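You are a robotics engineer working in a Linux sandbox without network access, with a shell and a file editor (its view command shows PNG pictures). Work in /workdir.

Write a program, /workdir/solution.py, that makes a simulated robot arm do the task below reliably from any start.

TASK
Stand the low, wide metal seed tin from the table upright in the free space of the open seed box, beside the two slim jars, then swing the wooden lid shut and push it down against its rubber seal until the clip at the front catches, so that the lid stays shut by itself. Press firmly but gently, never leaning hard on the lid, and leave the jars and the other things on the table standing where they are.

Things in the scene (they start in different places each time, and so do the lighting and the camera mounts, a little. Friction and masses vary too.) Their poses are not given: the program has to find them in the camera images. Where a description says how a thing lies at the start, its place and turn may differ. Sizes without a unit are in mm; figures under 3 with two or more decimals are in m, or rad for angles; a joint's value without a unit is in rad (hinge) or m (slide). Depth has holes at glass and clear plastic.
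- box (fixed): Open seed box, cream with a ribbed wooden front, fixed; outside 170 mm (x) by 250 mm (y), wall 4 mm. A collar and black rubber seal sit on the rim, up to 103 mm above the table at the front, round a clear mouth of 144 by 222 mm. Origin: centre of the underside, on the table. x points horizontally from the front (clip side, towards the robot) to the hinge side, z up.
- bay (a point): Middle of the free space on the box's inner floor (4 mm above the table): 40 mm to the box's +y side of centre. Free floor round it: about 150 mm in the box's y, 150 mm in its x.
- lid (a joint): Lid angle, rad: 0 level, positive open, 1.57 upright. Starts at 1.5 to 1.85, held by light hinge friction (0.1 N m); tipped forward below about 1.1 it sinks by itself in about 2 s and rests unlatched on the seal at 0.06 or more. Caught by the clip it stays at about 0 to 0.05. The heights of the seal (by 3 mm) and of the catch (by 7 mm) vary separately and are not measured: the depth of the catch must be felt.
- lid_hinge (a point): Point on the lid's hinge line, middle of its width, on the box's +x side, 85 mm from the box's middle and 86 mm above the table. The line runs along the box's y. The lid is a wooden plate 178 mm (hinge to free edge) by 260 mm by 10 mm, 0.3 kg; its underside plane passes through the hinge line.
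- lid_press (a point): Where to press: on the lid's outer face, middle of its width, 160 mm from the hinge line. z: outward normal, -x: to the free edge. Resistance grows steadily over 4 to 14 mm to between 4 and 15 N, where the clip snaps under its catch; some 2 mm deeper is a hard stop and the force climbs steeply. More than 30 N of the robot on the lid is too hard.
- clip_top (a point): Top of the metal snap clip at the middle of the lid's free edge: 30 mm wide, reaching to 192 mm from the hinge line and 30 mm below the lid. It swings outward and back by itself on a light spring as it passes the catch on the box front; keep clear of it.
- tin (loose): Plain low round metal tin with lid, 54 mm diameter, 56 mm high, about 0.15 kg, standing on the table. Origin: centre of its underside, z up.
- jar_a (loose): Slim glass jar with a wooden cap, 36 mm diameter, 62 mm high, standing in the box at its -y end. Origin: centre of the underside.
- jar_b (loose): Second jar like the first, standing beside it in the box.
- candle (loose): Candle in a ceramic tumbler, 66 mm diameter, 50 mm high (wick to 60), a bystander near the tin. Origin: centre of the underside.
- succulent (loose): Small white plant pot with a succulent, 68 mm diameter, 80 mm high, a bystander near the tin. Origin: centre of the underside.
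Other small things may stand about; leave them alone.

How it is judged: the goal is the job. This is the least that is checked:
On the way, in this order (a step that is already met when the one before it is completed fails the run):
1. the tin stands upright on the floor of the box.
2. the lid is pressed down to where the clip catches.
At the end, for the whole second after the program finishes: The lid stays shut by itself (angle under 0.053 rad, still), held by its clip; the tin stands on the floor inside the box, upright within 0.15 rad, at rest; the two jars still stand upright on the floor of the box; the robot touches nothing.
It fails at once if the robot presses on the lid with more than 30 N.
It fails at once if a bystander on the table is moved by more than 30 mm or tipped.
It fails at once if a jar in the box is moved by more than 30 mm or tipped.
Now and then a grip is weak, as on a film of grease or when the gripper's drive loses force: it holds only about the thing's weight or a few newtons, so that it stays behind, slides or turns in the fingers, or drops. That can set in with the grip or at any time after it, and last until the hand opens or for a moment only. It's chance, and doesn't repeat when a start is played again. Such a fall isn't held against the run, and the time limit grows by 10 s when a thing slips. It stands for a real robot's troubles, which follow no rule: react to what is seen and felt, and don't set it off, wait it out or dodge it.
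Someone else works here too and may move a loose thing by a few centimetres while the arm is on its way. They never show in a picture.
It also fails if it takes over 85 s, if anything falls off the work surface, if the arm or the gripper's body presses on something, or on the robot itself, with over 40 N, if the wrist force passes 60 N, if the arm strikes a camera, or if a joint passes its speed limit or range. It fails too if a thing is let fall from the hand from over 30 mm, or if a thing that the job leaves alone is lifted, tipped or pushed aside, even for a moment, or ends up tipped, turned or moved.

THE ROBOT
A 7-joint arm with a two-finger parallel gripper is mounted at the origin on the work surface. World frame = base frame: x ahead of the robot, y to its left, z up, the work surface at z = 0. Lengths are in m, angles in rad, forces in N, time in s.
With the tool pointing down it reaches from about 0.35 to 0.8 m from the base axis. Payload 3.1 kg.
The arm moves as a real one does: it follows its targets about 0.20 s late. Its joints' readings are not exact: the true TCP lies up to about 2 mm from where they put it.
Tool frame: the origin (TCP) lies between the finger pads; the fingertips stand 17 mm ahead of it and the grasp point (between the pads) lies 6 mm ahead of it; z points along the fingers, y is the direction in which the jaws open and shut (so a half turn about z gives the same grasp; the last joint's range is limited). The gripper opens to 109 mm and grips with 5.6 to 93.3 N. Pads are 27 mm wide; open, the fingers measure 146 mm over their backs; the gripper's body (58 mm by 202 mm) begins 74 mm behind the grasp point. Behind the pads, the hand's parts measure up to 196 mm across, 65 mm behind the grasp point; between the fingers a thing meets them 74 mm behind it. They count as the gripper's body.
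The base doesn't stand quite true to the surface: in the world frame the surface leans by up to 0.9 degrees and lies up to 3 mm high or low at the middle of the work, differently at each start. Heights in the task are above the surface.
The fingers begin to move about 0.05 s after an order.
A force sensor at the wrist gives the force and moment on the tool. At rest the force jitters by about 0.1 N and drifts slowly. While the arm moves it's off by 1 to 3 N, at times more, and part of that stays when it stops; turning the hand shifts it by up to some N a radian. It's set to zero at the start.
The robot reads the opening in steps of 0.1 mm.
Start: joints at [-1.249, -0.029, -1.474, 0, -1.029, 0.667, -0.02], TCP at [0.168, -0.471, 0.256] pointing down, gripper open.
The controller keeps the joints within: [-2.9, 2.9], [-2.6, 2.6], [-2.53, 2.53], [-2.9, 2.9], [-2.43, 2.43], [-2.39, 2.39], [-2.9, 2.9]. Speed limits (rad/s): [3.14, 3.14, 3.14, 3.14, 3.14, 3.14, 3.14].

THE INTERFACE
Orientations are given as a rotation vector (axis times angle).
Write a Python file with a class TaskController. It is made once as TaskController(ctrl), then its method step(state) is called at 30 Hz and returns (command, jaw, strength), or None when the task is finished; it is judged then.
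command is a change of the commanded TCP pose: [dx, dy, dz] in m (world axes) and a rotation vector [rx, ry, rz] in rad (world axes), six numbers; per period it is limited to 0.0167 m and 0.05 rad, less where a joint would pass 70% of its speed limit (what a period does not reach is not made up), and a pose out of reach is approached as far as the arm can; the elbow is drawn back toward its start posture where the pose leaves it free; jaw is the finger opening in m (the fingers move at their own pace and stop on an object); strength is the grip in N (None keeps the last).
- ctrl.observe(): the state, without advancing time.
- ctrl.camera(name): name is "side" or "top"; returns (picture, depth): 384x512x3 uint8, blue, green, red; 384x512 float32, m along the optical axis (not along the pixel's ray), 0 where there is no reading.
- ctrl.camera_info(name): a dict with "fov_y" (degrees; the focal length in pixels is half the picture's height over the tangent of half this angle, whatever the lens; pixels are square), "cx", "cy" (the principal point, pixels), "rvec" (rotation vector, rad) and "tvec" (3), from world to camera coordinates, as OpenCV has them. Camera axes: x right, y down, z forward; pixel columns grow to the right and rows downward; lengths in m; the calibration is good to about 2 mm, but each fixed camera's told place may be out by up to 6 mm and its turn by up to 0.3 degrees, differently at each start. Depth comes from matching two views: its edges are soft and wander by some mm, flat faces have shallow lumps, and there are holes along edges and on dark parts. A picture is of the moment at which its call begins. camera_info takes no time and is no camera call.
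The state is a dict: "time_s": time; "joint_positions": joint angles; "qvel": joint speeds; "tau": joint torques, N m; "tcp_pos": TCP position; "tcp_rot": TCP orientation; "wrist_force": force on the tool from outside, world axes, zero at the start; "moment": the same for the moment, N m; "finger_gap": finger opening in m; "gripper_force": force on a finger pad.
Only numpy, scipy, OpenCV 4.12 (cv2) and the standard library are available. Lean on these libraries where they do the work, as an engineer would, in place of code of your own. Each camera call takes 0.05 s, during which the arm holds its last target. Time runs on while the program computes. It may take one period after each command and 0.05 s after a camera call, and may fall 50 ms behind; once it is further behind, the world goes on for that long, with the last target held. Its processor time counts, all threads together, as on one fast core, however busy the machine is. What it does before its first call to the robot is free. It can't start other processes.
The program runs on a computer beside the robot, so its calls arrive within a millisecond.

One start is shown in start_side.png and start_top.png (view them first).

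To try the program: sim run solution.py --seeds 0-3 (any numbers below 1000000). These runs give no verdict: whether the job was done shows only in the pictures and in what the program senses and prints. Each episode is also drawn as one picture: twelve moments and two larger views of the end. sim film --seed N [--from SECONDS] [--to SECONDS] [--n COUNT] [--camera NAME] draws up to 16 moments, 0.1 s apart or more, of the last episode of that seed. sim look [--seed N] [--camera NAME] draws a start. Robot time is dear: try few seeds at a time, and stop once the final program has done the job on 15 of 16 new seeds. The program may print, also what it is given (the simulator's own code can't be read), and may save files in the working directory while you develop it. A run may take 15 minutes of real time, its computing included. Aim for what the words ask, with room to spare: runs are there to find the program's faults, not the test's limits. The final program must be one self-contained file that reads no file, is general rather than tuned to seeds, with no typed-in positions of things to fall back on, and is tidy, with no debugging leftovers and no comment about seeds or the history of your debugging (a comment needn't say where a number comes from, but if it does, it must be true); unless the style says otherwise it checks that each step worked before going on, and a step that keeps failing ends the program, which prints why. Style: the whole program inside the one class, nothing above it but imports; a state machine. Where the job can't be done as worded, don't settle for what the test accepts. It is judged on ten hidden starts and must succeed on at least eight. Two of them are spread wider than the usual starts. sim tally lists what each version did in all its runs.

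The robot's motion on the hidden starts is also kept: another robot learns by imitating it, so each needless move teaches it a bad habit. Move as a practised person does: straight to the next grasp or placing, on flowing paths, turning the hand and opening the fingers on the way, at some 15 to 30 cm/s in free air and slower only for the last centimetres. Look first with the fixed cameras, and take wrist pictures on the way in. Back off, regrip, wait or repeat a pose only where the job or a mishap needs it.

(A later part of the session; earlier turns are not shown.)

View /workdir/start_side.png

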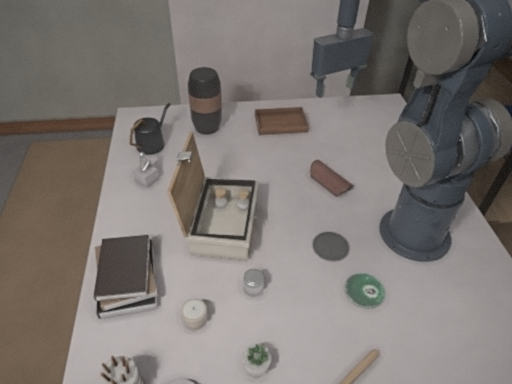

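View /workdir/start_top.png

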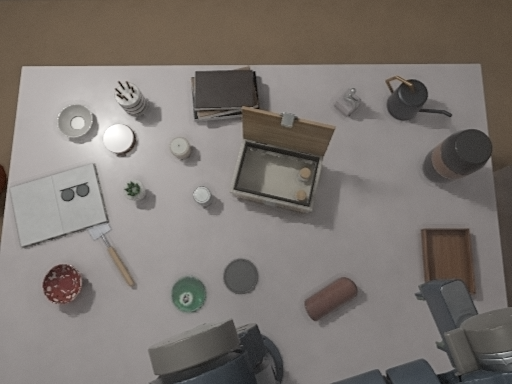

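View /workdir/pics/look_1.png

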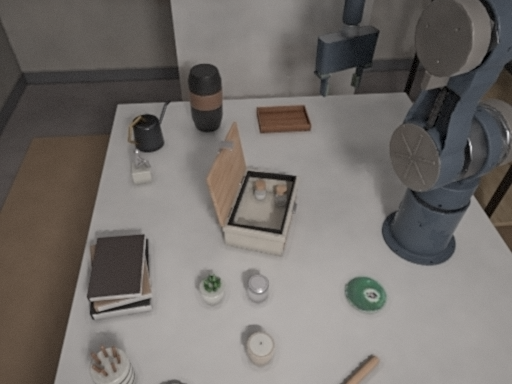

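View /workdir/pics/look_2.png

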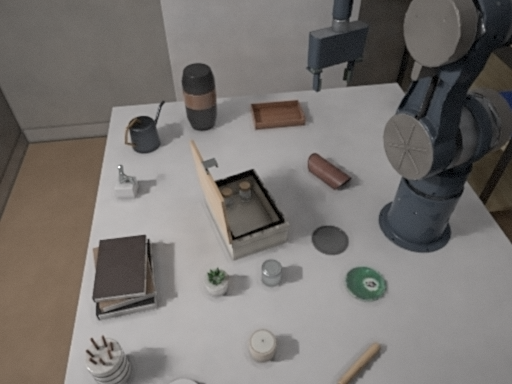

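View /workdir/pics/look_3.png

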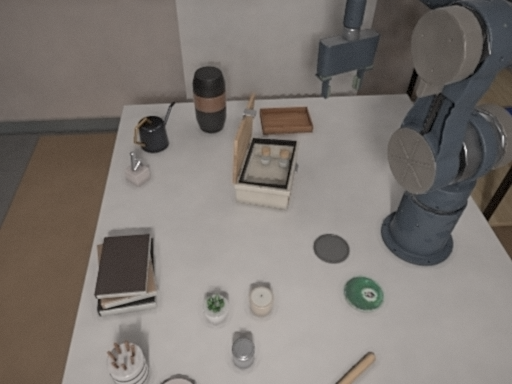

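```bash
cd /workdir; mkdir -p data; cat > grab.py <<'E'
import numpy as np, pickle, os, time
class TaskController:
    def __init__(s, ctrl):
        s.c=ctrl
    def step(s, st):
        d={'st':st}
        for n in ('top','side'):
            d[n]=(s.c.camera(n), s.c.camera_info(n))
        d['top2']=(s.c.camera('top'), s.c.camera_info('top'))
        f='data/%d.pkl'%time.time_ns()
        pickle.dump(d,open(f,'wb'))
        print(f, st, d['top'][1], d['side'][1])
        return None
E
time sim run grab.py --seeds 0-11 | cut -c1-1500 | head -60; ls data pics
```

```text
seed 0: ran (1.45 s)
  peaks (forces smoothed over 0.04 s; joint_speed as a share of its limit): {'wrist_N': 0.67, 'joint_speed': 0.0}
  printed:
    data/1799213134931415237.pkl {'time_s': 0.0, 'joint_positions': array([-1.24896900e+00, -2.20485481e-02, -1.48632950e+00,  1.38420040e-03,
           -1.03159303e+00,  6.67168073e-01, -1.99957938e-02]), 'qvel': array([-9.45137240e-04, -6.05557756e-03,  5.54810082e-03, -7.98057728e-04,
            3.63533722e-03,  9.36467857e-04, -1.70840723e-05]), 'tau': array([-2.12313162e-01, -4.83709425e+01,  4.94284215e+01, -2.67070972e+00,
            3.70990337e+00, -7.36556671e-02,  1.17698168e-02]), 'tcp_pos': array([ 0.16607353, -0.46443384,  0.24575759]), 'tcp_rot': array([-1.80151154, -2.5535357 , -0.02159739]), 'wrist_force': array([0., 0., 0.]), 'moment': array([-0.00167613, -0.00108418, -0.00252117]), 'gripper_force': 0.0, 'finger_gap': 0.109326} {'fov_y': 49.931496080401146, 'cx': 256.8770622481032, 'cy': 193.68467887068653, 'rvec': array([ 2.08146615, -2.1384566 ,  0.2083863 ]), 'tvec': array([-0.03123715,  0.53678427,  1.20932875])} {'fov_y': 49.240960366909825, 'cx': 248.11276398741848, 'cy': 195.13626889680964, 'rvec': array([ 0.12273041,  2.86249605, -1.16050811]), 'tvec': array([0.51082167, 0.124205  , 1.27303379])}
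seed 1: ran (1.45 s)
  peaks (forces smoothed over 0.04 s; joint_speed as a share of its limit): {'wrist_N': 0.64, 'joint_speed': 0.0}
  printed:
    data/1799213134973928025.pkl {'time_s': 0.0, 'joint_positions': array([-1.24909938e+00, -2.20030665e-02, -1.48632691e+00,  1.26436809e-03,
           -1.03166434e+00,  6.67145110e-01, -2.00009968e-02]), 'qvel': array([-0.00082809, -0.00558135,  0.00825842,  0.00049412,  0.00394046,
           -0.00042512,  0.00094458]), 'tau': array([ 5.44136354e-01, -4.86481511e+01,  4.94093207e+01, -2.44810668e+00,
            3.66989803e+00, -4.63180541e-02,  1.14494894e-02]), 'tcp_pos': array([ 0.16595064, -0.46444542,  0.24573181]), 'tcp_rot': array([-1.801607  , -2.55329377, -0.0215329 ]), 'wrist_force': array([0., 0., 0.]), 'moment': array([ 0.00248791, -0.00569223,  0.0016841 ]), 'gripper_force': 0.0, 'finger_gap': 0.109326} {'fov_y': 49.931496080401146, 'cx': 256.8770622481032, 'cy': 193.68467887068653, 'rvec': array([ 2.06984422, -2.15743434,  0.20843526]), 'tvec': array([-0.00766061,  0.53422618,  1.23238032])} {'fov_y': 49.240960366909825, 'cx': 248.11276398741848, 'cy': 195.13626889680964, 'rvec': array([ 0.18469305,  2.86097341, -1.1683067 ]), 'tvec': array([0.5103865 , 0.09397765, 1.29751021])}
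seed 2: ran (1.45 s)
  peaks (forces smoothed over 0.04 s; joint_speed as a share of its limit): {'wrist_N': 0.69, 'joint_speed': 0.0}
  printed:
    data/1799213134825646493.pkl {'time_s': 0.0, 'joint_positions': array([-1.24893209e+00, -2.20550275e-02, -1.48633172e+00,  1.41182458e-03,
           -1.03170412e+00,  6.67180839e-01, -1.99989414e-02]), 'qvel': array([ 0.00138824, -0.00496841,  0.00756305, -0.00153959,  0.00360615,
           -0.00127214,  0.00015497]), 'tau': array([-3.93969908e-01, -4.83099657e+01,  4.94173935e+01, -2.71970519e+00,
            3.72258024e+00, -7.63414277e-02, -1.87744820e-03]), 'tcp_pos': array([ 0.16608522, -0.46437054,  0.24575145]), 'tcp_rot': array([-1.80140929, -2.55350836, -0.02174167]), 'wrist_force': array([0., 0., 0.]), 'moment': array([ 0.00062657,  0.00326887, -0.00178035]), 'gripper_force': 0.0, 'finger_gap': 0.109326} {'fov_y': 49.931496080401146, 'cx': 256.8770622481032, 'cy': 193.68467887068653, 'rvec': array([ 1.99390829, -2.22232857,  0.22747461]), 'tvec': array([0.01237764, 0.54023947, 1.22935899])} {'fov_y': 49.240960366909825, 'cx': 248.11276398741848, 'cy': 195.13626889680964, 'rvec': array([ 0.11419634,  2.88873749, -1.15155326]), 'tvec': array([0.52940682, 0.12063113, 1.299276  ])}
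seed 3: ran (1.45 s)
  peaks (forces smoothed over 0.04 s; joint_speed as a share of its limit): {'wrist_N': 0.07, 'joint_speed': 0.0}
  printed:
    data/1799213135375103951.pkl {'time_s': 0.0, 'joint_positions': array([-1.24887955, -0.02175096, -1.47457429,  0.00153156, -1.03187364,
            0.6672955 , -0.01999817]), 'qvel': array([ 0.00020392,  0.00075512,  0.00042969, -0.00042354, -0.00051534,
           -0.00142966, -0.00030979]), 'tau': array([-7.27081067e-01, -4.92989434e+01,  5.30171783e+01, -2.88813981e+00,
            3.82263540e+00, -1.08236679e-01,  1.41497408e-02]), 'tcp_pos': array([ 0.16765165, -0.46880859,  0.25148898]), 'tcp_rot': array([-1.80657051, -2.56102747, -0.01157812]), 'wrist_force': array([0., 0., 0.]), 'moment': array([-0.00165581, -0.00230188, -0.00351998]), 'gripper_force': 0.0, 'finger_gap': 0.109326} {'fov_y': 49.931496080401146, 'cx': 256.8770622481032, 'cy': 193.68467887068653, 'rvec': array([ 2.13780737, -2.09085124,  0.19173092]), 'tvec': array([-0.02912121,  0.51187667,  1.23673011])} {'fov_y': 49.240960366909825, 'cx': 248.11276398741848, 'cy': 195.13626889680964, 'rvec': array([ 0.13773526,  2.86314575, -1.2148846 ]), 'tvec': array([0.49811471, 0.13283794, 1.27276131])}
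seed 4: ran (1.45 s)
  peaks (forces smoothed over 0.04 s; joint_speed as a share of its limit): {'wrist_N': 0.68, 'joint_speed': 0.0}
  printed:
    data/1799213137654802405.pkl {'time_s': 0.0, 'joint_positions': array([-1.24908122e+00, -2.19774003e-02, -1.48632328e+00,  1.28995362e-03,
           -1.03153991e+00,  6.67129043e-01, -2.00038882e-02]), 'qvel': array([ 5.96149491e-05, -6.12968975e-03,  6.43710464e-03, -2.41716118e-04,
            2.87499357e-03, -2.54083512e-03, -9.84506282e-05]), 'tau': array([ 4.51885478e-01, -4.88390292e+01,  4.93819527e+01, -2.50007904e+00,
            3.62862725e+00, -2.20266889e-02, -4.85713827e-03]), 'tcp_pos': array([ 0.16598988, -0.46449707,  0.24572981]), 'tcp_rot': array([-1.80164038, -2.55340595, -0.02145572]), 'wrist_force': array([0., 0., 0.]), 'moment': array([ 0.00653806, -0.00469591,  0.00702113]), 'gripper_force': 0.0, 'finger_gap': 0.109326} {'fov_y': 49.931496080401146, 'cx': 256.8770622481032, 'cy': 193.68467887068653, 'rvec': array([ 2.20399991, -2.01502941,  0.2138497 ]), 'tvec': array([-0.07182691,  0.53226843,  1.23672664])} {'fov_y': 49.240960366909825, 'cx': 248.11276398741848, 'cy': 195.13626889680964, 'rvec': array([ 0.20657682,  2.84033008, -1.15108384]), 'tvec': array([0.48942962, 0.11446218, 1.30769718])}
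seed 5: ran (1.45 s)
  peaks (forces smoothed over 0.04 s; joint_speed as a share of its limit): {'wrist_N': 0.08, 'joint_speed': 0.0}
  printed:
    data/1799213137784458817.pkl {'time_s': 0.0, 'joint_positions': array([-1.24894993e+00, -2.18714605e-02, -1.47457320e+00,  1.43947072e-03,
           -1.03185650e+00,  6.67363208e-01, -2.00039692e-02]), 'qvel': array([-0.00064961, -0.00146073,  0.00080966, -0.00027294,  0.00076181,
           -0.00156653, -0.00078162]), 'tau': array([-3.26560381e-01, -4.85421977e+01,  5.30833249e+01, -2.73653000e+00,
            3.94581116e+00, -1.74172948e-01,  1.69033000e-02]), 'tcp_pos': array([ 0.16757723, -0.46883216,  0.25155168]), 'tcp_rot': array([-1.80666981, -2.56096225, -0.01139725]), 'wrist_force': array([0., 0., 0.]), 'moment': array([-0.00055254,  0.00147898,  0.00237082]), 'gripper_force': 0.0, 'finger_gap': 0.109326} {'fov_y': 49.931496080401146, 'cx': 256.8770622481032, 'cy': 193.68467887068653, 'rvec': array([ 1.99291164, -2.22804521,  0.20812416]), 'tvec': array([0.01454507, 0.52686746, 1.22104936])} {'fov_y': 49.240960366909825, 'cx': 248.11276398741848, 'cy': 195.13626889680964, 'rvec': array([ 0.17675912,  2.87913094, -1.17281203]), 'tvec': array([0.50818388, 0.11643375, 1.28612128])}
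seed 6: ran (1.45 s)
  peaks (forces smoothed over 0.04 s; joint_speed as a share of its limit): {'wrist_N': 0.6, 'joint_speed': 0.0}
  printed:
    data/1799213137841931284.pkl {'time_s': 0.0, 'joint_positions': array([-1.24907290e+00, -2.20293986e-02, -1.48633014e+00,  1.28830541e-03,
           -1.03168483e+00,  6.67163485e-01, -2.00004950e-02]), 'qvel': array([ 0.00077125, -0.00614892,  0.00615521, -0.00011142,  0.00355423,
           -0.00199701,  0.00046027]), 'tau': array([ 3.91095909e-01, -4.84892592e+01,  4.94172398e+01, -2.50142873e+00,
            3.67569245e+00, -5.64221367e-02,  2.82184292e-03]), 'tcp_pos': array([ 0.16596907, -0.46442407,  0.24574167]), 'tcp_rot': array([-1.80157074, -2.55332047, -0.02157707]), 'wrist_force': array([0., 0., 0.]), 'moment': array([0.00287638, 0.00104675, 0.00133408]), 'gripper_force': 0.0, 'finger_gap': 0.109326} {'fov_y': 49.931496080401146, 'cx': 256.8770622481032, 'cy': 193.68467887068653, 'rvec': array([ 2.14151421, -2.1145114 ,  0.18998999]), 'tvec': array([-0.05346002,  0.5385146 ,  1.23314577])} {'fov_y': 49.240960366909825, 'cx': 248.11276398741848, 'cy': 195.13626889680964, 'rvec': array([ 0.14344792,  2.83427334, -1.17951153]), 'tvec': array([0.49399865, 0.14496776, 1.29182271])}
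seed 7: ran (1.45 s)
  peaks (forces smoothed over 0.04 s; joint_speed as a share of its limit): {'wrist_N': 0.08, 'joint_speed': 0.0}
  printed:
    data/1799213138431711478.pkl {'time_s': 0.0, 'joint_positions': array([-1.24890283, -0.02184166, -1.47457377,  0.00149091, -1.03183722,
            0.66734777, -0.01999995]), 'qvel': array([ 0.00021915,  0.00028363,  0.00162324, -0.00065703,  0.00158493,
            0.00111721, -0.00030058]), 'tau': array([-5.96291366e-01, -4.87153564e+01,  5.30482759e+01, -2.79834516e+00,
            3.91735085e+00, -1.72753675e-01,  1.26594956e-02]), 'tcp_pos': array([ 0.1676255 , -0.46882687,  0.2515377 ]), 'tcp_rot': array([-1.80662584, -2.5610341 , -0.01145746]), 'wrist_force': array([0., 0., 0.]), 'moment': array([-0.00351112,  0.00235135,  0.00636994]), 'gripper_force': 0.0, 'finger_gap': 0.109326} {'fov_y': 49.931496080401146, 'cx': 256.8770622481032, 'cy': 193.68467887068653, 'rvec': array([ 2.20600694, -1.97653555,  0.22001938]), 'tvec': array([-0.07728989,  0.52564926,  1.20781285])} {'fov_y': 49.240960366909825, 'cx': 248.11276398741848, 'cy': 195.13626889680964, 'rvec': array([ 0.20253199,  2.90244766, -1.12185125]), 'tvec': array([0.49830122, 0.07509128, 1.28291764])}
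seed 8: ran (1.45 s)
  peaks (forces smoothed over 0.04 s; joint_speed as a share of its limit): {'wrist_N': 0.06, 'joint_speed': 0.0}
  printed:
    data/1799213140121449098.pkl {'time_s': 0.0, 'joint_positions': array([-1.24905468e+00, -2.17615208e-02, -1.47457795e+00,  1.36649210e-03,
data:
1799213134825646493.pkl
1799213134931415237.pkl
1799213134973928025.pkl
1799213135375103951.pkl
1799213137654802405.pkl
1799213137784458817.pkl
1799213137841931284.pkl
1799213138431711478.pkl
1799213140121449098.pkl
1799213140324951036.pkl
1799213140782380768.pkl
1799213141078613841.pkl

pics:
look_1.png
look_2.png
look_3.png

real	0m8.659s
user	0m0.022s
sys	0m0.012s
```

```bash
cd /workdir; cat > viz.py <<'E'
import numpy as np, cv2, pickle, glob
def cloud(d,info):
    f=192/np.tan(np.radians(info['fov_y'])/2)
    v,u=np.mgrid[:384,:512]
    P=np.stack([(u-info['cx'])/f*d,(v-info['cy'])/f*d,d],-1)
    R=cv2.Rodrigues(info['rvec'])[0]
    return (P-info['tvec'])@R, -info['tvec']@R
if __name__=='__main__':
  fs=sorted(glob.glob('data/*.pkl'))
  ims=[]
  for f in fs:
    d=pickle.load(open(f,'rb'))
    (im,dp),info=d['top']
    ims.append(im[30:280,60:460])
    print(cloud(dp,info)[1], cloud(d['side'][0][1],d['side'][1])[1], np.std((dp-d['top2'][0][1])[(dp>0)&(d['top2'][0][1]>0)]))
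  cv2.imwrite('pics/tops.png',np.vstack([np.hstack(ims[i:i+3]) for i in range(0,12,3)]))
  rows=[]
  d=pickle.load(open(fs[1],'rb'))
  for n,sl in (('top',np.s_[80:260,130:370]),('side',np.s_[110:380,120:360])):
    (im,dp),info=d[n]
    W,_=cloud(dp,info)
    h=cv2.applyColorMap(np.clip((W[...,2]+.02)/.16*255,0,255).astype(np.uint8),cv2.COLORMAP_TURBO); h[dp==0]=0
    rows.append(cv2.resize(np.hstack([im[sl],h[sl]]),None,fx=3,fy=3,interpolation=cv2.INTER_NEAREST))
  cv2.imwrite('pics/h.png',np.vstack(rows))
E
python3 viz.py
```

View /workdir/pics/tops.png

View /workdir/pics/h.png

```text
[ 0.26883565 -0.02745106  1.3154122 ] [0.59194316 0.76186657 1.0257213 ] 0.0067038126
[ 0.27872008 -0.05207701  1.29274601] [0.59905025 0.74599371 0.99076378] 0.007360474
[ 0.27718857 -0.02963183  1.31396575] [0.61072228 0.76938561 0.99394316] 0.0072074546
[ 0.26576678 -0.03623036  1.31164878] [0.56369728 0.77384707 0.98442451] 0.006606626
[ 0.27354738 -0.04032783  1.31966172] [0.6229082  0.74410056 1.01045265] 0.006808102
[ 0.27119339 -0.03564833  1.30151672] [0.58166873 0.75228995 1.01076058] 0.0069194897
[ 0.31197152 -0.0482761   1.30914003] [0.60960383 0.75219961 0.99821598] 0.0064826254
[ 0.2485755  -0.05591195  1.29467248] [0.57327639 0.73770282 1.01339489] 0.0067847893
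[ 0.29965758 -0.02061566  1.30787336] [0.61871774 0.75716405 1.01835165] 0.0063915527
[ 0.28452406 -0.0243534   1.31737093] [0.62200312 0.77613263 0.99801864] 0.0072065345
[ 0.31118186 -0.04795627  1.32495704] [0.62630003 0.7672666  1.02546761] 0.0067185094
[ 0.26014989 -0.03236129  1.31766091] [0.59959439 0.75717902 1.01812874] 0.0070425593
```

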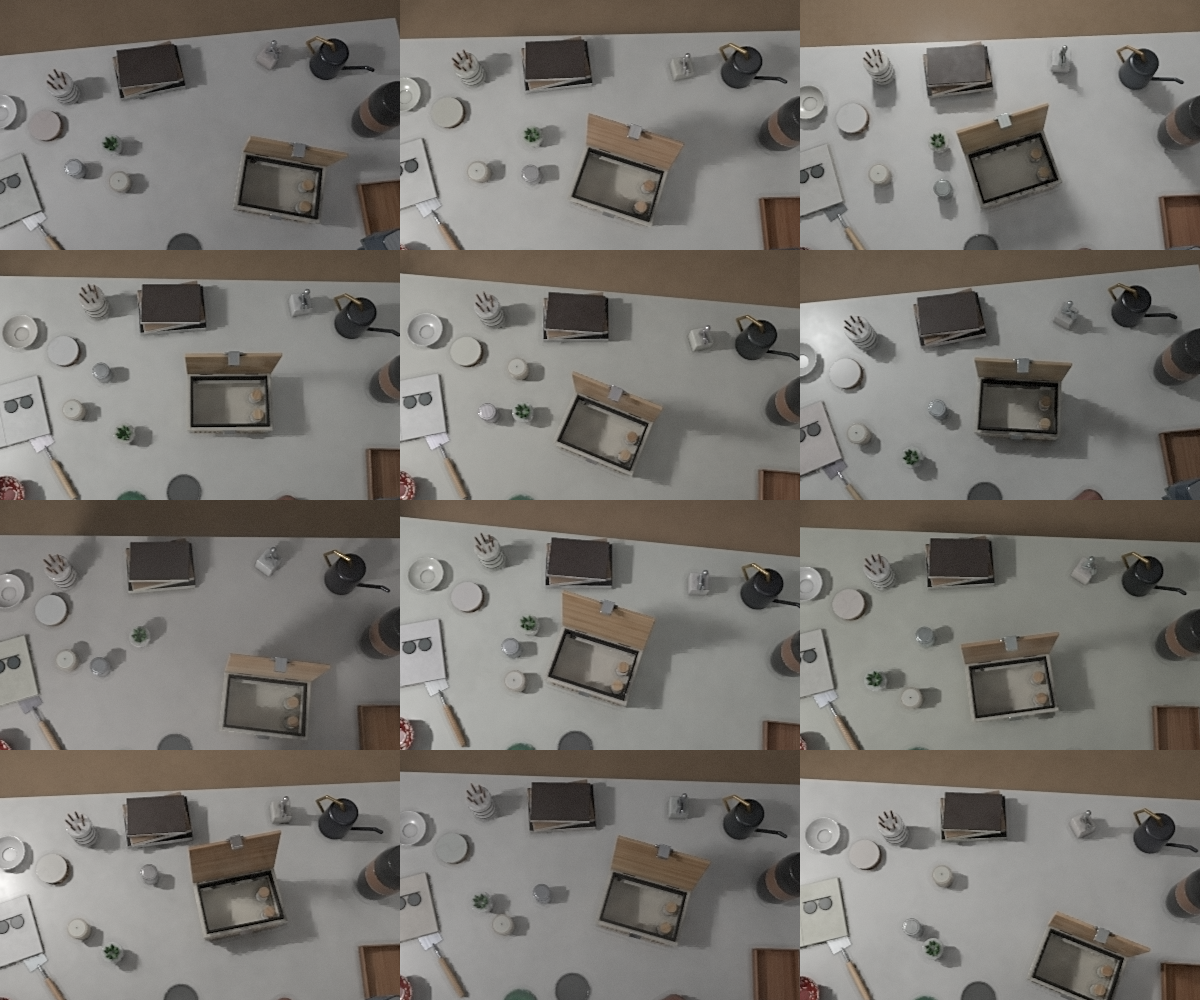

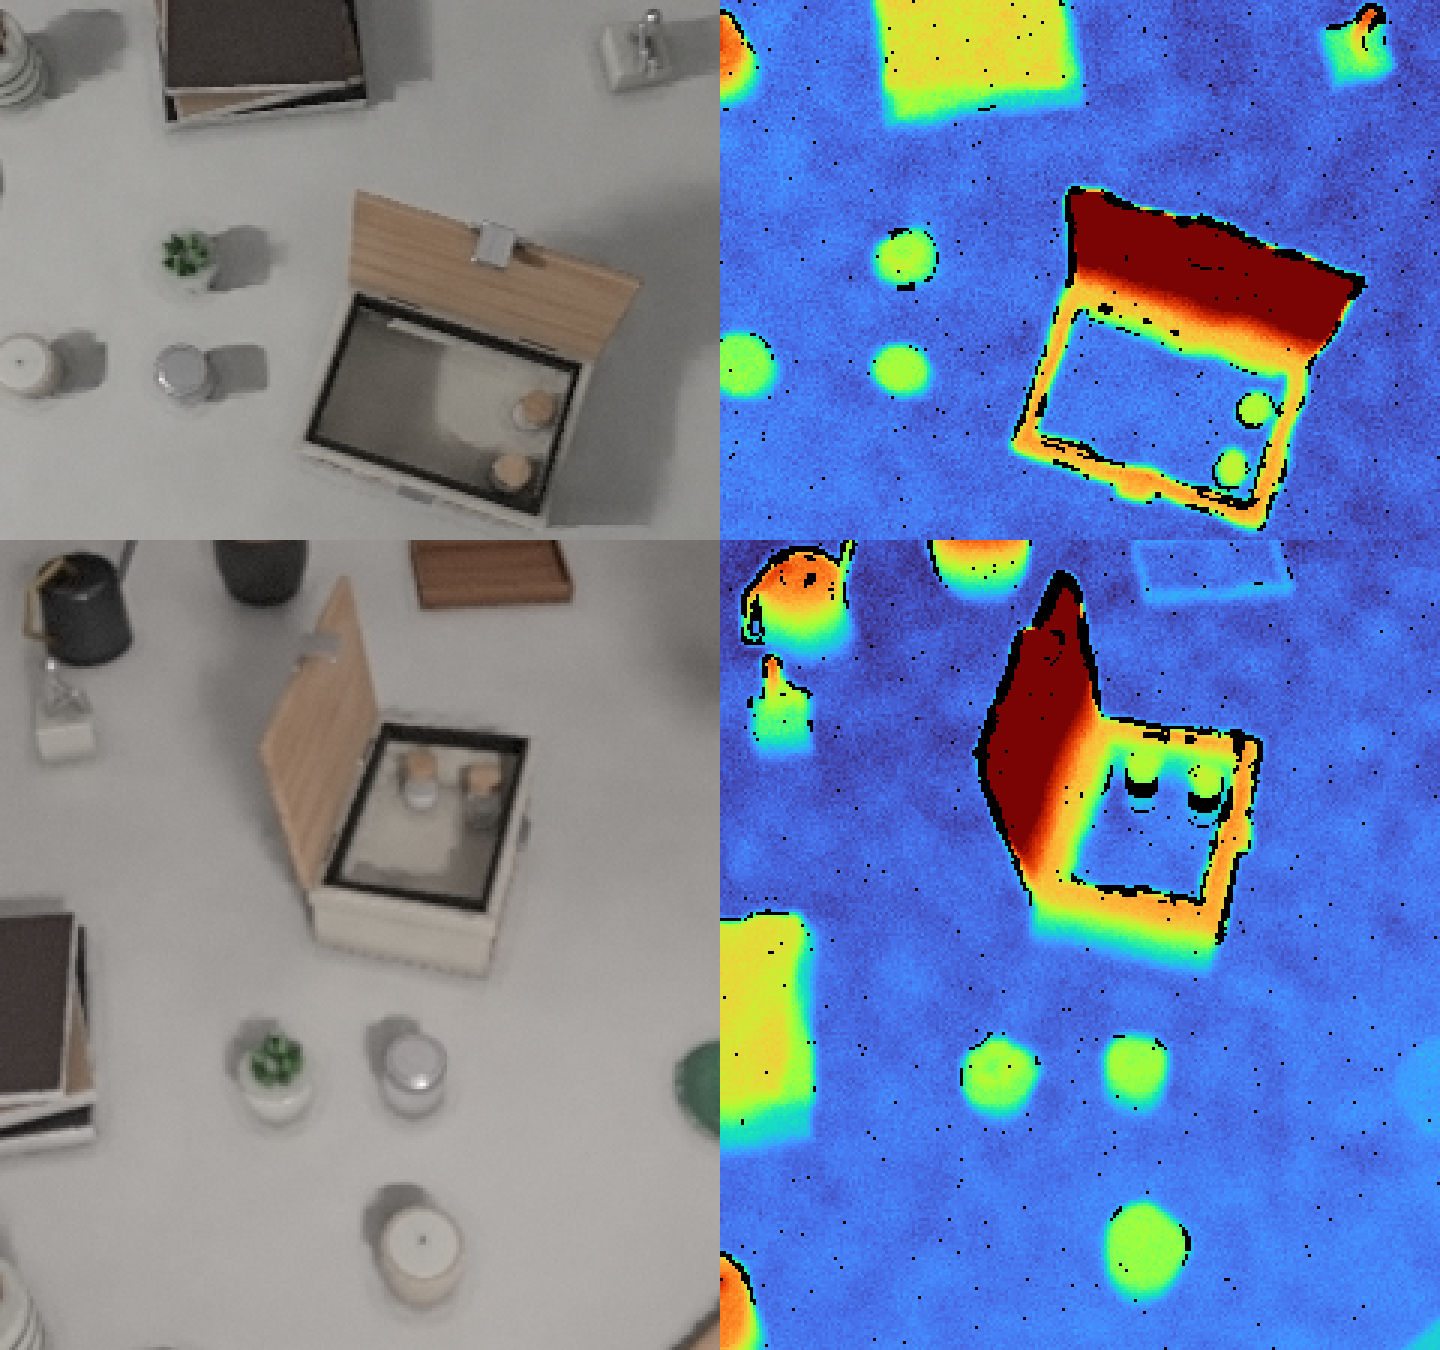

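```bash
cd /workdir; cat > feat.py <<'E'
from viz import *
from scipy import ndimage as ndi
np.set_printoptions(precision=1,suppress=True,linewidth=200)
def plane(W,d):
    P=W[::3,::3][d[::3,::3]>0]
    P=P[(P[:,0]>.2)&(P[:,0]<.8)&(abs(P[:,1])<.5)&(abs(P[:,2])<.03)]
    A=np.c_[P[:,0]-.5,P[:,1],np.ones(len(P))];k=np.ones(len(P),bool)
    for t in (.012,.007,.005,.005):
        c=np.linalg.lstsq(A[k],P[k,2],rcond=None)[0];r=P[:,2]-A@c;k=abs(r)<t
    return c,r[k].std()
for f in sorted(glob.glob('data/*.pkl')):
    d=pickle.load(open(f,'rb'));print(f)
    for n in('top','top2','side'):
        (im,dp),info=d[n];W,C=cloud(dp,info);c,s=plane(W,dp)
        H=W[...,2]-(c[0]*(W[...,0]-.5)+c[1]*W[...,1]+c[2])
        print(' ',n,c*1000,round(s*1000,1))
        m=(H>.03)&(dp>0)&(W[...,0]>.25)&(W[...,0]<.75)&(W[...,1]>0)&(W[...,1]<.45)
        L,k=ndi.label(m)
        o=[]
        for i in range(1,k+1):
            b=L==i
            if not 80<b.sum()<900: continue
            h=np.percentile(H[b],70); t=b&(H>h-.008)
            xy=W[t][:,:2];ce=xy.mean(0);ev=np.sqrt(np.linalg.eigvalsh(np.cov(xy.T)))*4
            core=b&(np.linalg.norm(W[...,:2]-ce,axis=-1)<.018)&(H>h-.015)
            o.append((ce[1],'     xy %s h %.1f core %.1f sd %.1f dia %s col %s'%(ce*1000,h*1000,np.median(H[core])*1000,H[core].std()*1000,ev*1000,np.median(im[core],0))))
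        for x in sorted(o):print(x[1])
E
python3 feat.py 2>/dev/null
```

```text
data/1799213134825646493.pkl
  top [ 3.6 10.4  2. ] 2.5
     xy [512.6 200.7] h 49.5 core 49.0 sd 2.3 dia [54.4 59.7] col [139. 142. 142.]
     xy [630.3 216.6] h 59.0 core 60.9 sd 4.2 dia [49.9 51.9] col [35. 49. 36.]
     xy [569.  337.8] h 55.9 core 56.9 sd 2.5 dia [46.7 52. ] col [140. 137. 135.]
  top2 [ 4.3 11.1  2.3] 2.5
     xy [510.3 200.9] h 50.7 core 50.5 sd 2.5 dia [53.4 57.4] col [138. 142. 142.]
     xy [630.2 215.9] h 57.0 core 58.6 sd 4.7 dia [50.6 53. ] col [37. 51. 39.]
     xy [568.6 338. ] h 57.2 core 58.0 sd 2.7 dia [44.2 52. ] col [140. 137. 135.]
  side [ 6.4 12.2 -3.7] 2.4
     xy [512.2 209.7] h 52.0 core 52.1 sd 1.9 dia [57.8 64.4] col [164. 172. 177.]
     xy [632.5 228. ] h 56.6 core 58.5 sd 4.3 dia [52.1 58.5] col [78. 99. 85.]
     xy [571.1 348.2] h 57.1 core 57.6 sd 2.0 dia [48.6 54.5] col [122. 123. 125.]
data/1799213134931415237.pkl
  top [-0.4 10.2  0.3] 2.5
     xy [460.2  18.3] h 88.5 core 90.1 sd 5.9 dia [ 34.3 142.9] col [91. 96. 98.]
     xy [631.3 155. ] h 58.1 core 60.5 sd 4.1 dia [48.1 53. ] col [59.5 75.  64. ]
     xy [513.5 159.8] h 57.7 core 58.4 sd 2.6 dia [42.8 50.2] col [133. 133. 134.]
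     xy [523.4 324.1] h 51.2 core 51.2 sd 2.6 dia [54.5 64.4] col [163. 169. 170.]
  top2 [-0.2 10.8  0.1] 2.5
     xy [459.5  16.7] h 89.5 core 88.9 sd 5.4 dia [ 35.2 129.4] col [63. 67. 70.]
     xy [631. 158.] h 56.3 core 58.6 sd 3.9 dia [51.8 56.1] col [61. 76. 66.]
     xy [511.2 158.9] h 59.0 core 59.6 sd 3.1 dia [43.3 48.5] col [133. 133. 134.]
     xy [523.8 326.1] h 50.6 core 50.5 sd 2.6 dia [50.8 61.2] col [164. 170. 170.]
  side [-7.2 10.2  1.6] 2.3
     xy [463.7  21.5] h 84.7 core 87.5 sd 5.9 dia [ 41.2 152.9] col [146. 156. 163.]
     xy [621.7 163.6] h 55.6 core 57.1 sd 4.1 dia [53.  58.3] col [71.5 96.5 79. ]
     xy [503.8 166.8] h 55.3 core 55.8 sd 2.2 dia [47.7 53. ] col [154. 154. 159.]
     xy [514.1 326.4] h 52.4 core 52.5 sd 2.0 dia [57.7 63.3] col [166. 171. 175.]
data/1799213134973928025.pkl
  top [-15.    5.4  -4.8] 2.5
     xy [463.9 144.6] h 54.9 core 55.5 sd 3.1 dia [40.1 48.5] col [126. 128. 124.]
     xy [613.8 155.6] h 55.2 core 56.4 sd 4.5 dia [52.7 62.9] col [61. 79. 67.]
     xy [518.7 341.9] h 52.3 core 52.4 sd 2.5 dia [55.1 62.3] col [158. 164. 164.]
  top2 [-14.1   5.4  -4.7] 2.5
     xy [464.2 144.7] h 56.0 core 56.7 sd 3.5 dia [39.7 51.7] col [126. 128. 124.]
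     xy [612.5 156. ] h 53.4 core 54.2 sd 4.3 dia [53.5 58.2] col [62. 78. 67.]
     xy [518.2 341.3] h 52.7 core 52.8 sd 2.4 dia [52.2 64.5] col [157. 164. 164.]
  side [-16.6  -1.8  -6.5] 2.3
     xy [469.3 135.2] h 57.9 core 58.6 sd 2.4 dia [46.7 51.5] col [127. 128. 126.]
     xy [617.3 147.7] h 54.7 core 55.1 sd 4.2 dia [52.8 56.9] col [76.5 93.5 82. ]
     xy [524.4 333.3] h 50.6 core 50.4 sd 1.8 dia [60.9 65.1] col [162. 168. 170.]
data/1799213135375103951.pkl
  top [13.4  1.5 -0.2] 2.5
     xy [586.8   6.3] h 90.0 core 86.2 sd 3.4 dia [ 16.2 217.6] col [125. 131. 133.]
     xy [449.4 208.6] h 57.6 core 58.4 sd 4.1 dia [52.1 57.2] col [41.  59.5 44.5]
     xy [642.5 292.5] h 54.7 core 55.0 sd 2.9 dia [44.2 55.4] col [131. 130. 128.]
     xy [519.4 373.7] h 51.7 core 52.3 sd 2.6 dia [59.3 61.9] col [161. 167. 167.]
  top2 [14.2  0.9 -0.2] 2.5
     xy [583.4   5.1] h 86.8 core 85.0 sd 4.3 dia [ 11.9 208.5] col [124. 130. 132.]
     xy [448.7 208.8] h 56.3 core 57.4 sd 4.2 dia [49.9 59.8] col [41. 61. 46.]
     xy [643.2 292.8] h 52.9 core 53.5 sd 2.7 dia [47.9 55.3] col [130. 130. 128.]
     xy [517.7 374.2] h 51.5 core 52.0 sd 2.4 dia [54.4 62.7] col [162. 168. 168.]
  side [15.3 -1.4 -2.3] 2.3
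     xy [446.7 214.5] h 56.1 core 57.9 sd 4.2 dia [50.4 58.9] col [74. 97. 80.]
     xy [642.9 299.1] h 56.5 core 57.0 sd 1.8 dia [48.5 54.9] col [124. 123. 123.]
     xy [519.2 379.3] h 52.2 core 52.2 sd 1.9 dia [54.2 59.9] col [169. 175. 176.]
data/1799213137654802405.pkl
  top [-11.1  -2.8  -1.2] 2.5
     xy [524.4 210.5] h 55.9 core 56.9 sd 4.0 dia [49.7 56.8] col [53. 71. 57.]
     xy [666.1 245.9] h 51.7 core 51.7 sd 2.8 dia [56.  61.6] col [158. 164. 165.]
     xy [511.6 318.9] h 57.2 core 58.3 sd 2.5 dia [41.4 58.6] col [166. 163. 166.]
  top2 [-11.6  -2.2  -1.3] 2.5
     xy [524.7 210.2] h 53.9 core 55.5 sd 4.0 dia [50.  55.1] col [53. 71. 56.]
     xy [666.8 246.3] h 51.0 core 50.5 sd 3.6 dia [56.2 68.1] col [158.  164.5 165. ]
     xy [509.7 317.4] h 54.2 core 54.7 sd 3.0 dia [44.8 56.3] col [164.  161.  164.5]
  side [-11.8   0.1   0. ] 2.3
     xy [526.9 217. ] h 56.7 core 58.1 sd 4.8 dia [55.7 60.3] col [ 84.5 102.5  91. ]
     xy [670.  255.4] h 51.7 core 52.3 sd 1.9 dia [59.4 63. ] col [159. 165. 169.]
     xy [514.7 328.7] h 55.9 core 56.0 sd 2.0 dia [48.6 52.2] col [146. 145. 150.]
data/1799213137784458817.pkl
  top [-1.5 13.7 -3.7] 2.5
     xy [526.8  12. ] h 84.6 core 86.3 sd 5.9 dia [ 24.7 175.3] col [117. 122. 123.]
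     xy [563.9 136.9] h 56.3 core 57.0 sd 2.8 dia [43.9 56.9] col [131. 130. 125.]
     xy [422.2 229.2] h 56.2 core 56.5 sd 4.3 dia [54.5 58.3] col [42. 57. 44.]
     xy [514.4 394.1] h 53.0 core 53.4 sd 2.7 dia [52.2 63.4] col [147. 152. 151.]
  top2 [-0.6 13.7 -3.5] 2.5
     xy [528.3  12. ] h 84.5 core 84.3 sd 5.7 dia [ 23.3 184.4] col [119.5 125.  126. ]
     xy [563.7 139.6] h 57.4 core 58.3 sd 2.1 dia [44.  52.6] col [131. 130. 126.]
     xy [422.2 226.4] h 55.1 core 56.1 sd 4.3 dia [56.7 58.6] col [46.  59.5 48. ]
     xy [513.1 392.7] h 51.9 core 52.3 sd 2.5 dia [53.5 63.7] col [146. 151. 150.]
  side [-2.1 15.9 -2.7] 2.3
     xy [564.1 143.7] h 55.7 core 56.0 sd 2.3 dia [49.7 53.8] col [133. 133. 132.]
     xy [420.4 234. ] h 57.0 core 57.7 sd 4.6 dia [52.9 60.4] col [69. 90. 75.]
     xy [513.8 390.1] h 54.6 core 55.0 sd 2.2 dia [47.1 58.4] col [165. 171. 173.]
data/1799213137841931284.pkl
  top [-10.7  -2.1   7.9] 2.5
     xy [621.5 133.3] h 56.8 core 57.5 sd 4.6 dia [55.  57.9] col [56.5 69.  60. ]
     xy [525.2 254.7] h 55.0 core 55.4 sd 2.9 dia [45.4 50.2] col [118. 117. 116.]
     xy [546.5 360.9] h 50.8 core 51.3 sd 2.5 dia [54.5 64.6] col [152. 157. 158.]
  top2 [-11.7  -2.3   8. ] 2.5
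     xy [622.  135.9] h 58.5 core 59.5 sd 4.3 dia [51.4 59.9] col [58.5 70.  62. ]
     xy [523.9 257.4] h 53.1 core 53.4 sd 3.0 dia [44.7 53.2] col [118. 117. 116.]
     xy [548.4 363.1] h 50.8 core 52.1 sd 2.7 dia [54.1 59.5] col [153. 158. 158.]
  side [-7.9  1.8  1.5] 2.3
     xy [627.6 146.8] h 56.8 core 59.3 sd 4.4 dia [50.3 58.2] col [75. 98. 83.]
     xy [531.  268.4] h 55.5 core 55.5 sd 1.8 dia [49.2 56.9] col [152. 151. 154.]
     xy [550.1 369. ] h 51.4 core 50.9 sd 1.8 dia [53.7 60.5] col [172. 179. 183.]
data/1799213138431711478.pkl
  top [ 9.4 11.5  1.9] 2.5
     xy [636.4 208.8] h 55.7 core 56.9 sd 4.0 dia [50.1 63.9] col [63. 80. 67.]
     xy [453.6 231.9] h 49.6 core 49.2 sd 2.6 dia [56.1 63.1] col [159. 163. 165.]
     xy [557.3 252.6] h 55.7 core 56.5 sd 3.2 dia [47.3 51.3] col [143. 141. 139.]
  top2 [ 9.7 12.1  2. ] 2.5
     xy [638.  212.3] h 55.8 core 56.4 sd 3.8 dia [51.7 58.5] col [63.  80.5 67. ]
     xy [452.6 231.7] h 49.8 core 49.1 sd 2.8 dia [56.2 61.3] col [160. 164. 165.]
     xy [556.6 254.4] h 55.4 core 55.9 sd 3.2 dia [50.2 51.4] col [144. 141. 140.]
  side [ 5.7 11.8  0.6] 2.3
     xy [638.  219.6] h 56.4 core 58.9 sd 3.8 dia [52.3 60.7] col [74.5 98.  80. ]
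     xy [455.4 236.1] h 49.5 core 49.5 sd 2.1 dia [57.1 59.7] col [168. 174. 175.]
     xy [560.7 262.4] h 54.9 core 55.4 sd 1.9 dia [47.9 53.3] col [135. 134. 132.]
data/1799213140121449098.pkl
  top [-7.  -1.2  9.2] 2.5
     xy [535.7  21.8] h 151.8 core 217.2 sd 36.8 dia [20.4 49.6] col [66. 81. 95.]
     xy [612.5 175.2] h 57.2 core 58.0 sd 2.6 dia [46.  51.3] col [107. 108. 105.]
     xy [420.8 206.3] h 50.4 core 50.8 sd 2.7 dia [53.8 55.7] col [148.5 155.  155. ]
     xy [473.9 314. ] h 56.5 core 57.0 sd 5.2 dia [58.3 61.9] col [50. 67. 53.]
  top2 [-7.2 -0.5  9.2] 2.5
     xy [538.1  21.4] h 146.8 core 210.3 sd 38.8 dia [20.6 49.5] col [66.5 81.  95. ]
     xy [612.6 174.6] h 55.6 core 56.1 sd 2.5 dia [42.5 51.6] col [107. 108. 104.]
     xy [420.2 204.6] h 49.8 core 49.7 sd 3.0 dia [55.1 58.9] col [148. 154. 155.]
     xy [473.5 313.6] h 56.1 core 57.8 sd 4.5 dia [57.  59.6] col [49. 66. 52.]
  side [-8.2 -3.5  4.1] 2.3
     xy [613.3 178.7] h 57.3 core 58.0 sd 2.0 dia [45.6 56.8] col [141. 144. 143.]
     xy [415.9 207.2] h 51.3 core 50.6 sd 1.8 dia [59.2 66.8] col [175. 181. 185.]
     xy [471.6 318.5] h 57.1 core 57.9 sd 4.5 dia [54.8 58.8] col [ 91.  112.   98.5]
data/1799213140324951036.pkl
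  top [-10.6  -6.   -3. ] 2.5
     xy [687.7 112.6] h 55.2 core 55.4 sd 2.4 dia [48.1 51.9] col [130. 131. 133.]
     xy [436.8 231.9] h 56.6 core 57.3 sd 4.3 dia [49.  58.1] col [56. 73. 59.]
     xy [518.8 337.5] h 51.1 core 50.8 sd 2.5 dia [54.8 60. ] col [169. 176. 178.]
  top2 [-9.5 -6.2 -3.1] 2.5
     xy [687.4 109.3] h 55.1 core 56.0 sd 2.7 dia [44.8 55.7] col [130. 131. 133.]
     xy [438.9 229.9] h 57.6 core 58.5 sd 3.9 dia [49.1 56. ] col [53.  70.5 56.5]
     xy [517.9 339. ] h 51.8 core 52.0 sd 2.7 dia [54.3 60.8] col [170. 177. 178.]
  side [-13.3  -2.   -9.5] 2.3
     xy [682.6 120.7] h 55.5 core 56.4 sd 2.2 dia [48.3 55.2] col [135. 137. 142.]
     xy [433. 235.] h 56.5 core 58.4 sd 4.5 dia [54.8 56.4] col [ 86. 105.  93.]
     xy [511.1 347.2] h 51.5 core 52.1 sd 2.2 dia [55.1 63. ] col [171. 179. 183.]
data/1799213140782380768.pkl
  top [-13.    9.9  -6.1] 2.5
     xy [573.6 129.9] h 58.6 core 59.1 sd 3.2 dia [43.  52.9] col [105. 103. 102.]
     xy [475.2 247.2] h 51.1 core 51.6 sd 2.7 dia [49.  59.6] col [139. 143. 144.]
     xy [540.2 319.6] h 56.9 core 59.2 sd 4.5 dia [45.1 53.9] col [64. 74. 66.]
  top2 [-11.7   8.9  -6. ] 2.5
     xy [572.6 129.8] h 57.1 core 57.2 sd 2.7 dia [43.2 54.1] col [105. 103. 102.]
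     xy [473.2 249.3] h 50.5 core 50.8 sd 2.5 dia [51.5 62.1] col [140. 144. 145.]
     xy [542.8 319.3] h 57.0 core 59.0 sd 4.1 dia [47.8 58.4] col [65. 76. 68.]
  side [-13.6   9.4  -2.9] 2.3
     xy [572.  139.3] h 55.9 core 56.7 sd 2.4 dia [43.4 54.8] col [130. 130. 131.]
     xy [469.5 257.6] h 52.9 core 52.9 sd 2.4 dia [56.2 63. ] col [164. 170. 172.]
     xy [534.7 322.1] h 58.2 core 59.5 sd 4.2 dia [54.2 57.6] col [ 98. 111. 103.]
data/1799213141078613841.pkl
  top [ 1.4 -6.3 -5.6] 2.5
     xy [648.2 163.3] h 51.1 core 51.1 sd 2.5 dia [55.3 60.4] col [153. 160. 161.]
     xy [407.8 173.1] h 57.6 core 59.7 sd 4.6 dia [49.4 60.9] col [63. 77. 65.]
     xy [468.3 242.5] h 56.1 core 56.9 sd 3.0 dia [48.1 51. ] col [145. 147. 146.]
  top2 [ 0.6 -6.4 -5.5] 2.5
     xy [648.4 163.3] h 51.8 core 52.3 sd 2.9 dia [50.5 59.6] col [153. 160. 161.]
     xy [404.5 173.4] h 57.1 core 58.7 sd 4.1 dia [48.6 57.2] col [65. 82. 70.]
     xy [468.2 244.4] h 55.0 core 55.2 sd 2.6 dia [48.1 51.2] col [145. 147. 146.]
  side [ 4.2 -3.5  0.9] 2.3
     xy [660.7 171.1] h 49.8 core 49.8 sd 2.1 dia [56.7 61.6] col [160. 166. 170.]
     xy [421.7 176.4] h 56.1 core 57.4 sd 4.9 dia [55.5 59.7] col [ 91. 105.  96.]
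     xy [484.4 249.2] h 58.1 core 58.7 sd 1.8 dia [49.5 53.6] col [140. 141. 143.]
```

```bash
cd /workdir; cat > boxfit.py <<'E'
from viz import *
from scipy.optimize import least_squares
import time
np.set_printoptions(precision=1,suppress=True,linewidth=200)
def plane(W,d):
    P=W[::3,::3][d[::3,::3]>0]
    P=P[(P[:,0]>.2)&(P[:,0]<.8)&(abs(P[:,1])<.5)&(abs(P[:,2])<.03)]
    A=np.c_[P[:,0]-.5,P[:,1],np.ones(len(P))];k=np.ones(len(P),bool)
    for t in (.012,.007,.005,.005):
        c=np.linalg.lstsq(A[k],P[k,2],rcond=None)[0];r=P[:,2]-A@c;k=abs(r)<t
    return c
def local(P,x,y,a):
    c,s=np.cos(a),np.sin(a);dx,dy=P[...,0]-x,P[...,1]-y
    return c*dx+s*dy,-s*dx+c*dy
def slab(*q):
    q=np.array(q);return np.linalg.norm(np.maximum(q,0),axis=0)+np.minimum(q.max(0),0)
def res(p,P):
    x,y=local(P,*p[:3]);z=P[:,2]
    out=np.maximum(abs(x)-.085,abs(y)-.125);inn=np.maximum(abs(x)-.072,abs(y)-.111)
    wall=slab(np.maximum(out,-inn),z-(.094-.09*x))
    u=(.085-x)*np.cos(p[3])+(z-.086)*np.sin(p[3]);n=(x-.085)*np.sin(p[3])+(z-.086)*np.cos(p[3])
    lid=slab(abs(u-.089)-.089,abs(y)-.13,abs(n-.005)-.005)
    return np.minimum(wall,lid)
outs=[];allp=[]
for f in sorted(glob.glob('data/*.pkl')):
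    d=pickle.load(open(f,'rb'));Ps=[];Cs=[]
    for n in('top','side'):
        (im,dp),info=d[n];W,C=cloud(dp,info);c=plane(W,dp)
        W[...,2]-=(c[0]*(W[...,0]-.5)+c[1]*W[...,1]+c[2]);Ps.append(W[dp>0]);Cs.append(im[dp>0])
    t=time.time()
    P=np.vstack(Ps);g=.006
    ij=np.floor((P[:,:2]-[.25,-.55])/g).astype(int);k=(ij>=0).all(1)&(ij<[110,184]).all(1)
    Hm=np.zeros((110,184),np.float32);np.maximum.at(Hm,tuple(ij[k].T),P[k,2])
    rim=((Hm>.07)&(Hm<.115)).astype(np.float32);tall=((Hm>.13)&(Hm<.3)).astype(np.float32);low=(Hm<.07).astype(np.float32)
    G=np.stack(np.mgrid[-32:33,-32:33],-1)*g;best=(-9,)
    for a in np.radians(np.arange(-60,61,5)):
        x,y=local(G,0,0,a)
        inn=(abs(x)<.06)&(abs(y)<.1);ring=(abs(x)<.085)&(abs(y)<.125)&((x<-.072)|(abs(y)>.111));lid=(x>.075)&(x<.11)&(abs(y)<.125)
        S=sum(cv2.filter2D(m,-1,(K/K.sum()).astype(np.float32),borderType=cv2.BORDER_CONSTANT)*w for m,K,w in((rim,ring,1),(low,inn,1),(tall,lid,.5)))
        i,j=np.unravel_index(S.argmax(),S.shape)
        if S[i,j]>best[0]:best=(S[i,j],.25+(i+.5)*g,-.55+(j+.5)*g,a)
    t1=time.time()
    def sel(P):
        x,y=local(P,*best[1:]);z=P[:,2]
        return P[(abs(y)<.14)&(((x>-.1)&(x<.1)&(z>.075)&(z<.115))|((x>.05)&(x<.15)&(z>.115)&(z<.27)))]
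    r=[least_squares(res,[*best[1:],1.68],args=(sel(Q)[::2],),loss='soft_l1',f_scale=.003,x_scale=[1,1,8,8]) for Q in(P,*Ps)]
    print(round(best[0],2),np.array(best[1:])*1000,*[q.x*1000 for q in r],np.median(abs(r[0].fun))*1000,round(t1-t,3),round(time.time()-t1,3))
    p=r[1].x
    (im,dp),info=d['top'];W,C=cloud(dp,info);c=plane(W,dp)
    im=cv2.resize(im,None,fx=3,fy=3,interpolation=cv2.INTER_CUBIC)
    def pr(L):
        L=np.array(L);cs,s=np.cos(p[2]),np.sin(p[2]);X=p[0]+cs*L[:,0]-s*L[:,1];Y=p[1]+s*L[:,0]+cs*L[:,1];Z=L[:,2]+c[0]*(X-.5)+c[1]*Y+c[2]
        fo=192/np.tan(np.radians(info['fov_y'])/2)
        return (cv2.projectPoints(np.c_[X,Y,Z],info['rvec'],info['tvec'],np.array([[fo,0,info['cx']],[0,fo,info['cy']],[0,0,1]]),None)[0][:,0]*3+1).round().astype(np.int32)
    cv2.polylines(im,[pr([[-.072,-.111,.101],[-.072,.111,.101],[.072,.111,.088],[.072,-.111,.088]])],True,(0,255,0))
    ex,ez=.085-.178*np.cos(p[3]),.086+.178*np.sin(p[3])
    cv2.polylines(im,[pr([[.085,-.13,.086],[.085,.13,.086],[ex,.13,ez],[ex,-.13,ez]])],True,(0,0,255))
    u,v=pr([[.03,0,.1]])[0];outs.append(im[v-190:v+170,u-200:u+200])
cv2.imwrite('pics/h.png',np.vstack([np.hstack(outs[i:i+4]) for i in range(0,12,4)]))
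E
OMP_NUM_THREADS=1 python3 boxfit.py
```

View /workdir/pics/h.png

```text
2.23 [ 433.  -283.  -261.8] [ 435.9 -282.7 -252.3 1522.6] [ 429.8 -285.5 -249.3 1555.8] [ 438.8 -281.  -281.4 1524.8] 2.5985085810158157 0.114 0.05
2.32 [ 469.  -103.  -349.1] [ 458.5 -101.8 -340.  1766.5] [ 466.8 -104.8 -345.2 1770.8] [ 459.3 -102.1 -329.6 1768.7] 1.9305501323594276 0.107 0.046
2.3 [517.  -79.  261.8] [ 516.3  -79.3  284.6 1666.1] [ 517.1  -78.1  280.7 1663.6] [ 515.5  -88.2  272.  1663.7] 2.0905983933424825 0.106 0.036
2.23 [ 547.  -115.    87.3] [ 538.3 -112.3   22.9 1543.2] [ 538.4 -117.    24.4 1542.8] [ 544.  -112.5   28.3 1515. ] 2.0765119314651814 0.105 0.028
2.3 [ 475.   -43.  -349.1] [ 476.9  -42.8 -313.1 1586. ] [ 476.6  -40.3 -313.2 1589.5] [ 478.2  -43.7 -305.4 1583.2] 1.9632382484870425 0.103 0.035
2.24 [ 535.  -109.  -174.5] [ 538.  -109.5 -165.8 1520.2] [ 535.9 -110.7 -208.1 1493.9] [ 537.8 -108.9 -180.6 1531.9] 2.157657659602678 0.108 0.04
2.31 [ 415.  -247.   -87.3] [ 413.  -245.  -100.3 1625.5] [ 412.7 -251.5  -98.1 1623.7] [ 408.3 -244.  -138.6 1631.4] 2.2143511629807295 0.107 0.035
2.29 [ 529.    -7.  -174.5] [ 524.4   -6.3 -206.2 1787.1] [ 525.9   -5.4 -192.1 1713.6] [ 524.6   -7.  -180.1 1744.3] 1.8243271833458772 0.105 0.049
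2.32 [457.  -97.  174.5] [ 454.6  -97.6  159.4 1667.6] [ 456.7  -99.2  153.7 1652.2] [ 453.3  -96.6  198.9 1668.4] 2.210561690434791 0.104 0.027
2.25 [ 577.  -169.   174.5] [ 570.8 -165.5  153.1 1833. ] [ 573.2 -171.5  147.3 1829.3] [ 565.1 -165.8  145.2 1839.6] 2.487142591591977 0.105 0.034
2.22 [ 535.  -193.  -261.8] [ 529.2 -183.6 -253.3 1775.6] [ 534.  -196.3 -248.6 1794.5] [ 530.  -183.4 -278.  1753.4] 2.284653701771123 0.107 0.061
2.28 [ 373.  -271.  -349.1] [ 378.  -267.  -332.4 1546.5] [ 372.2 -272.  -388.7 1543.1] [ 378.  -266.5 -323.1 1613.1] 1.9435805779068338 0.108 0.028
```

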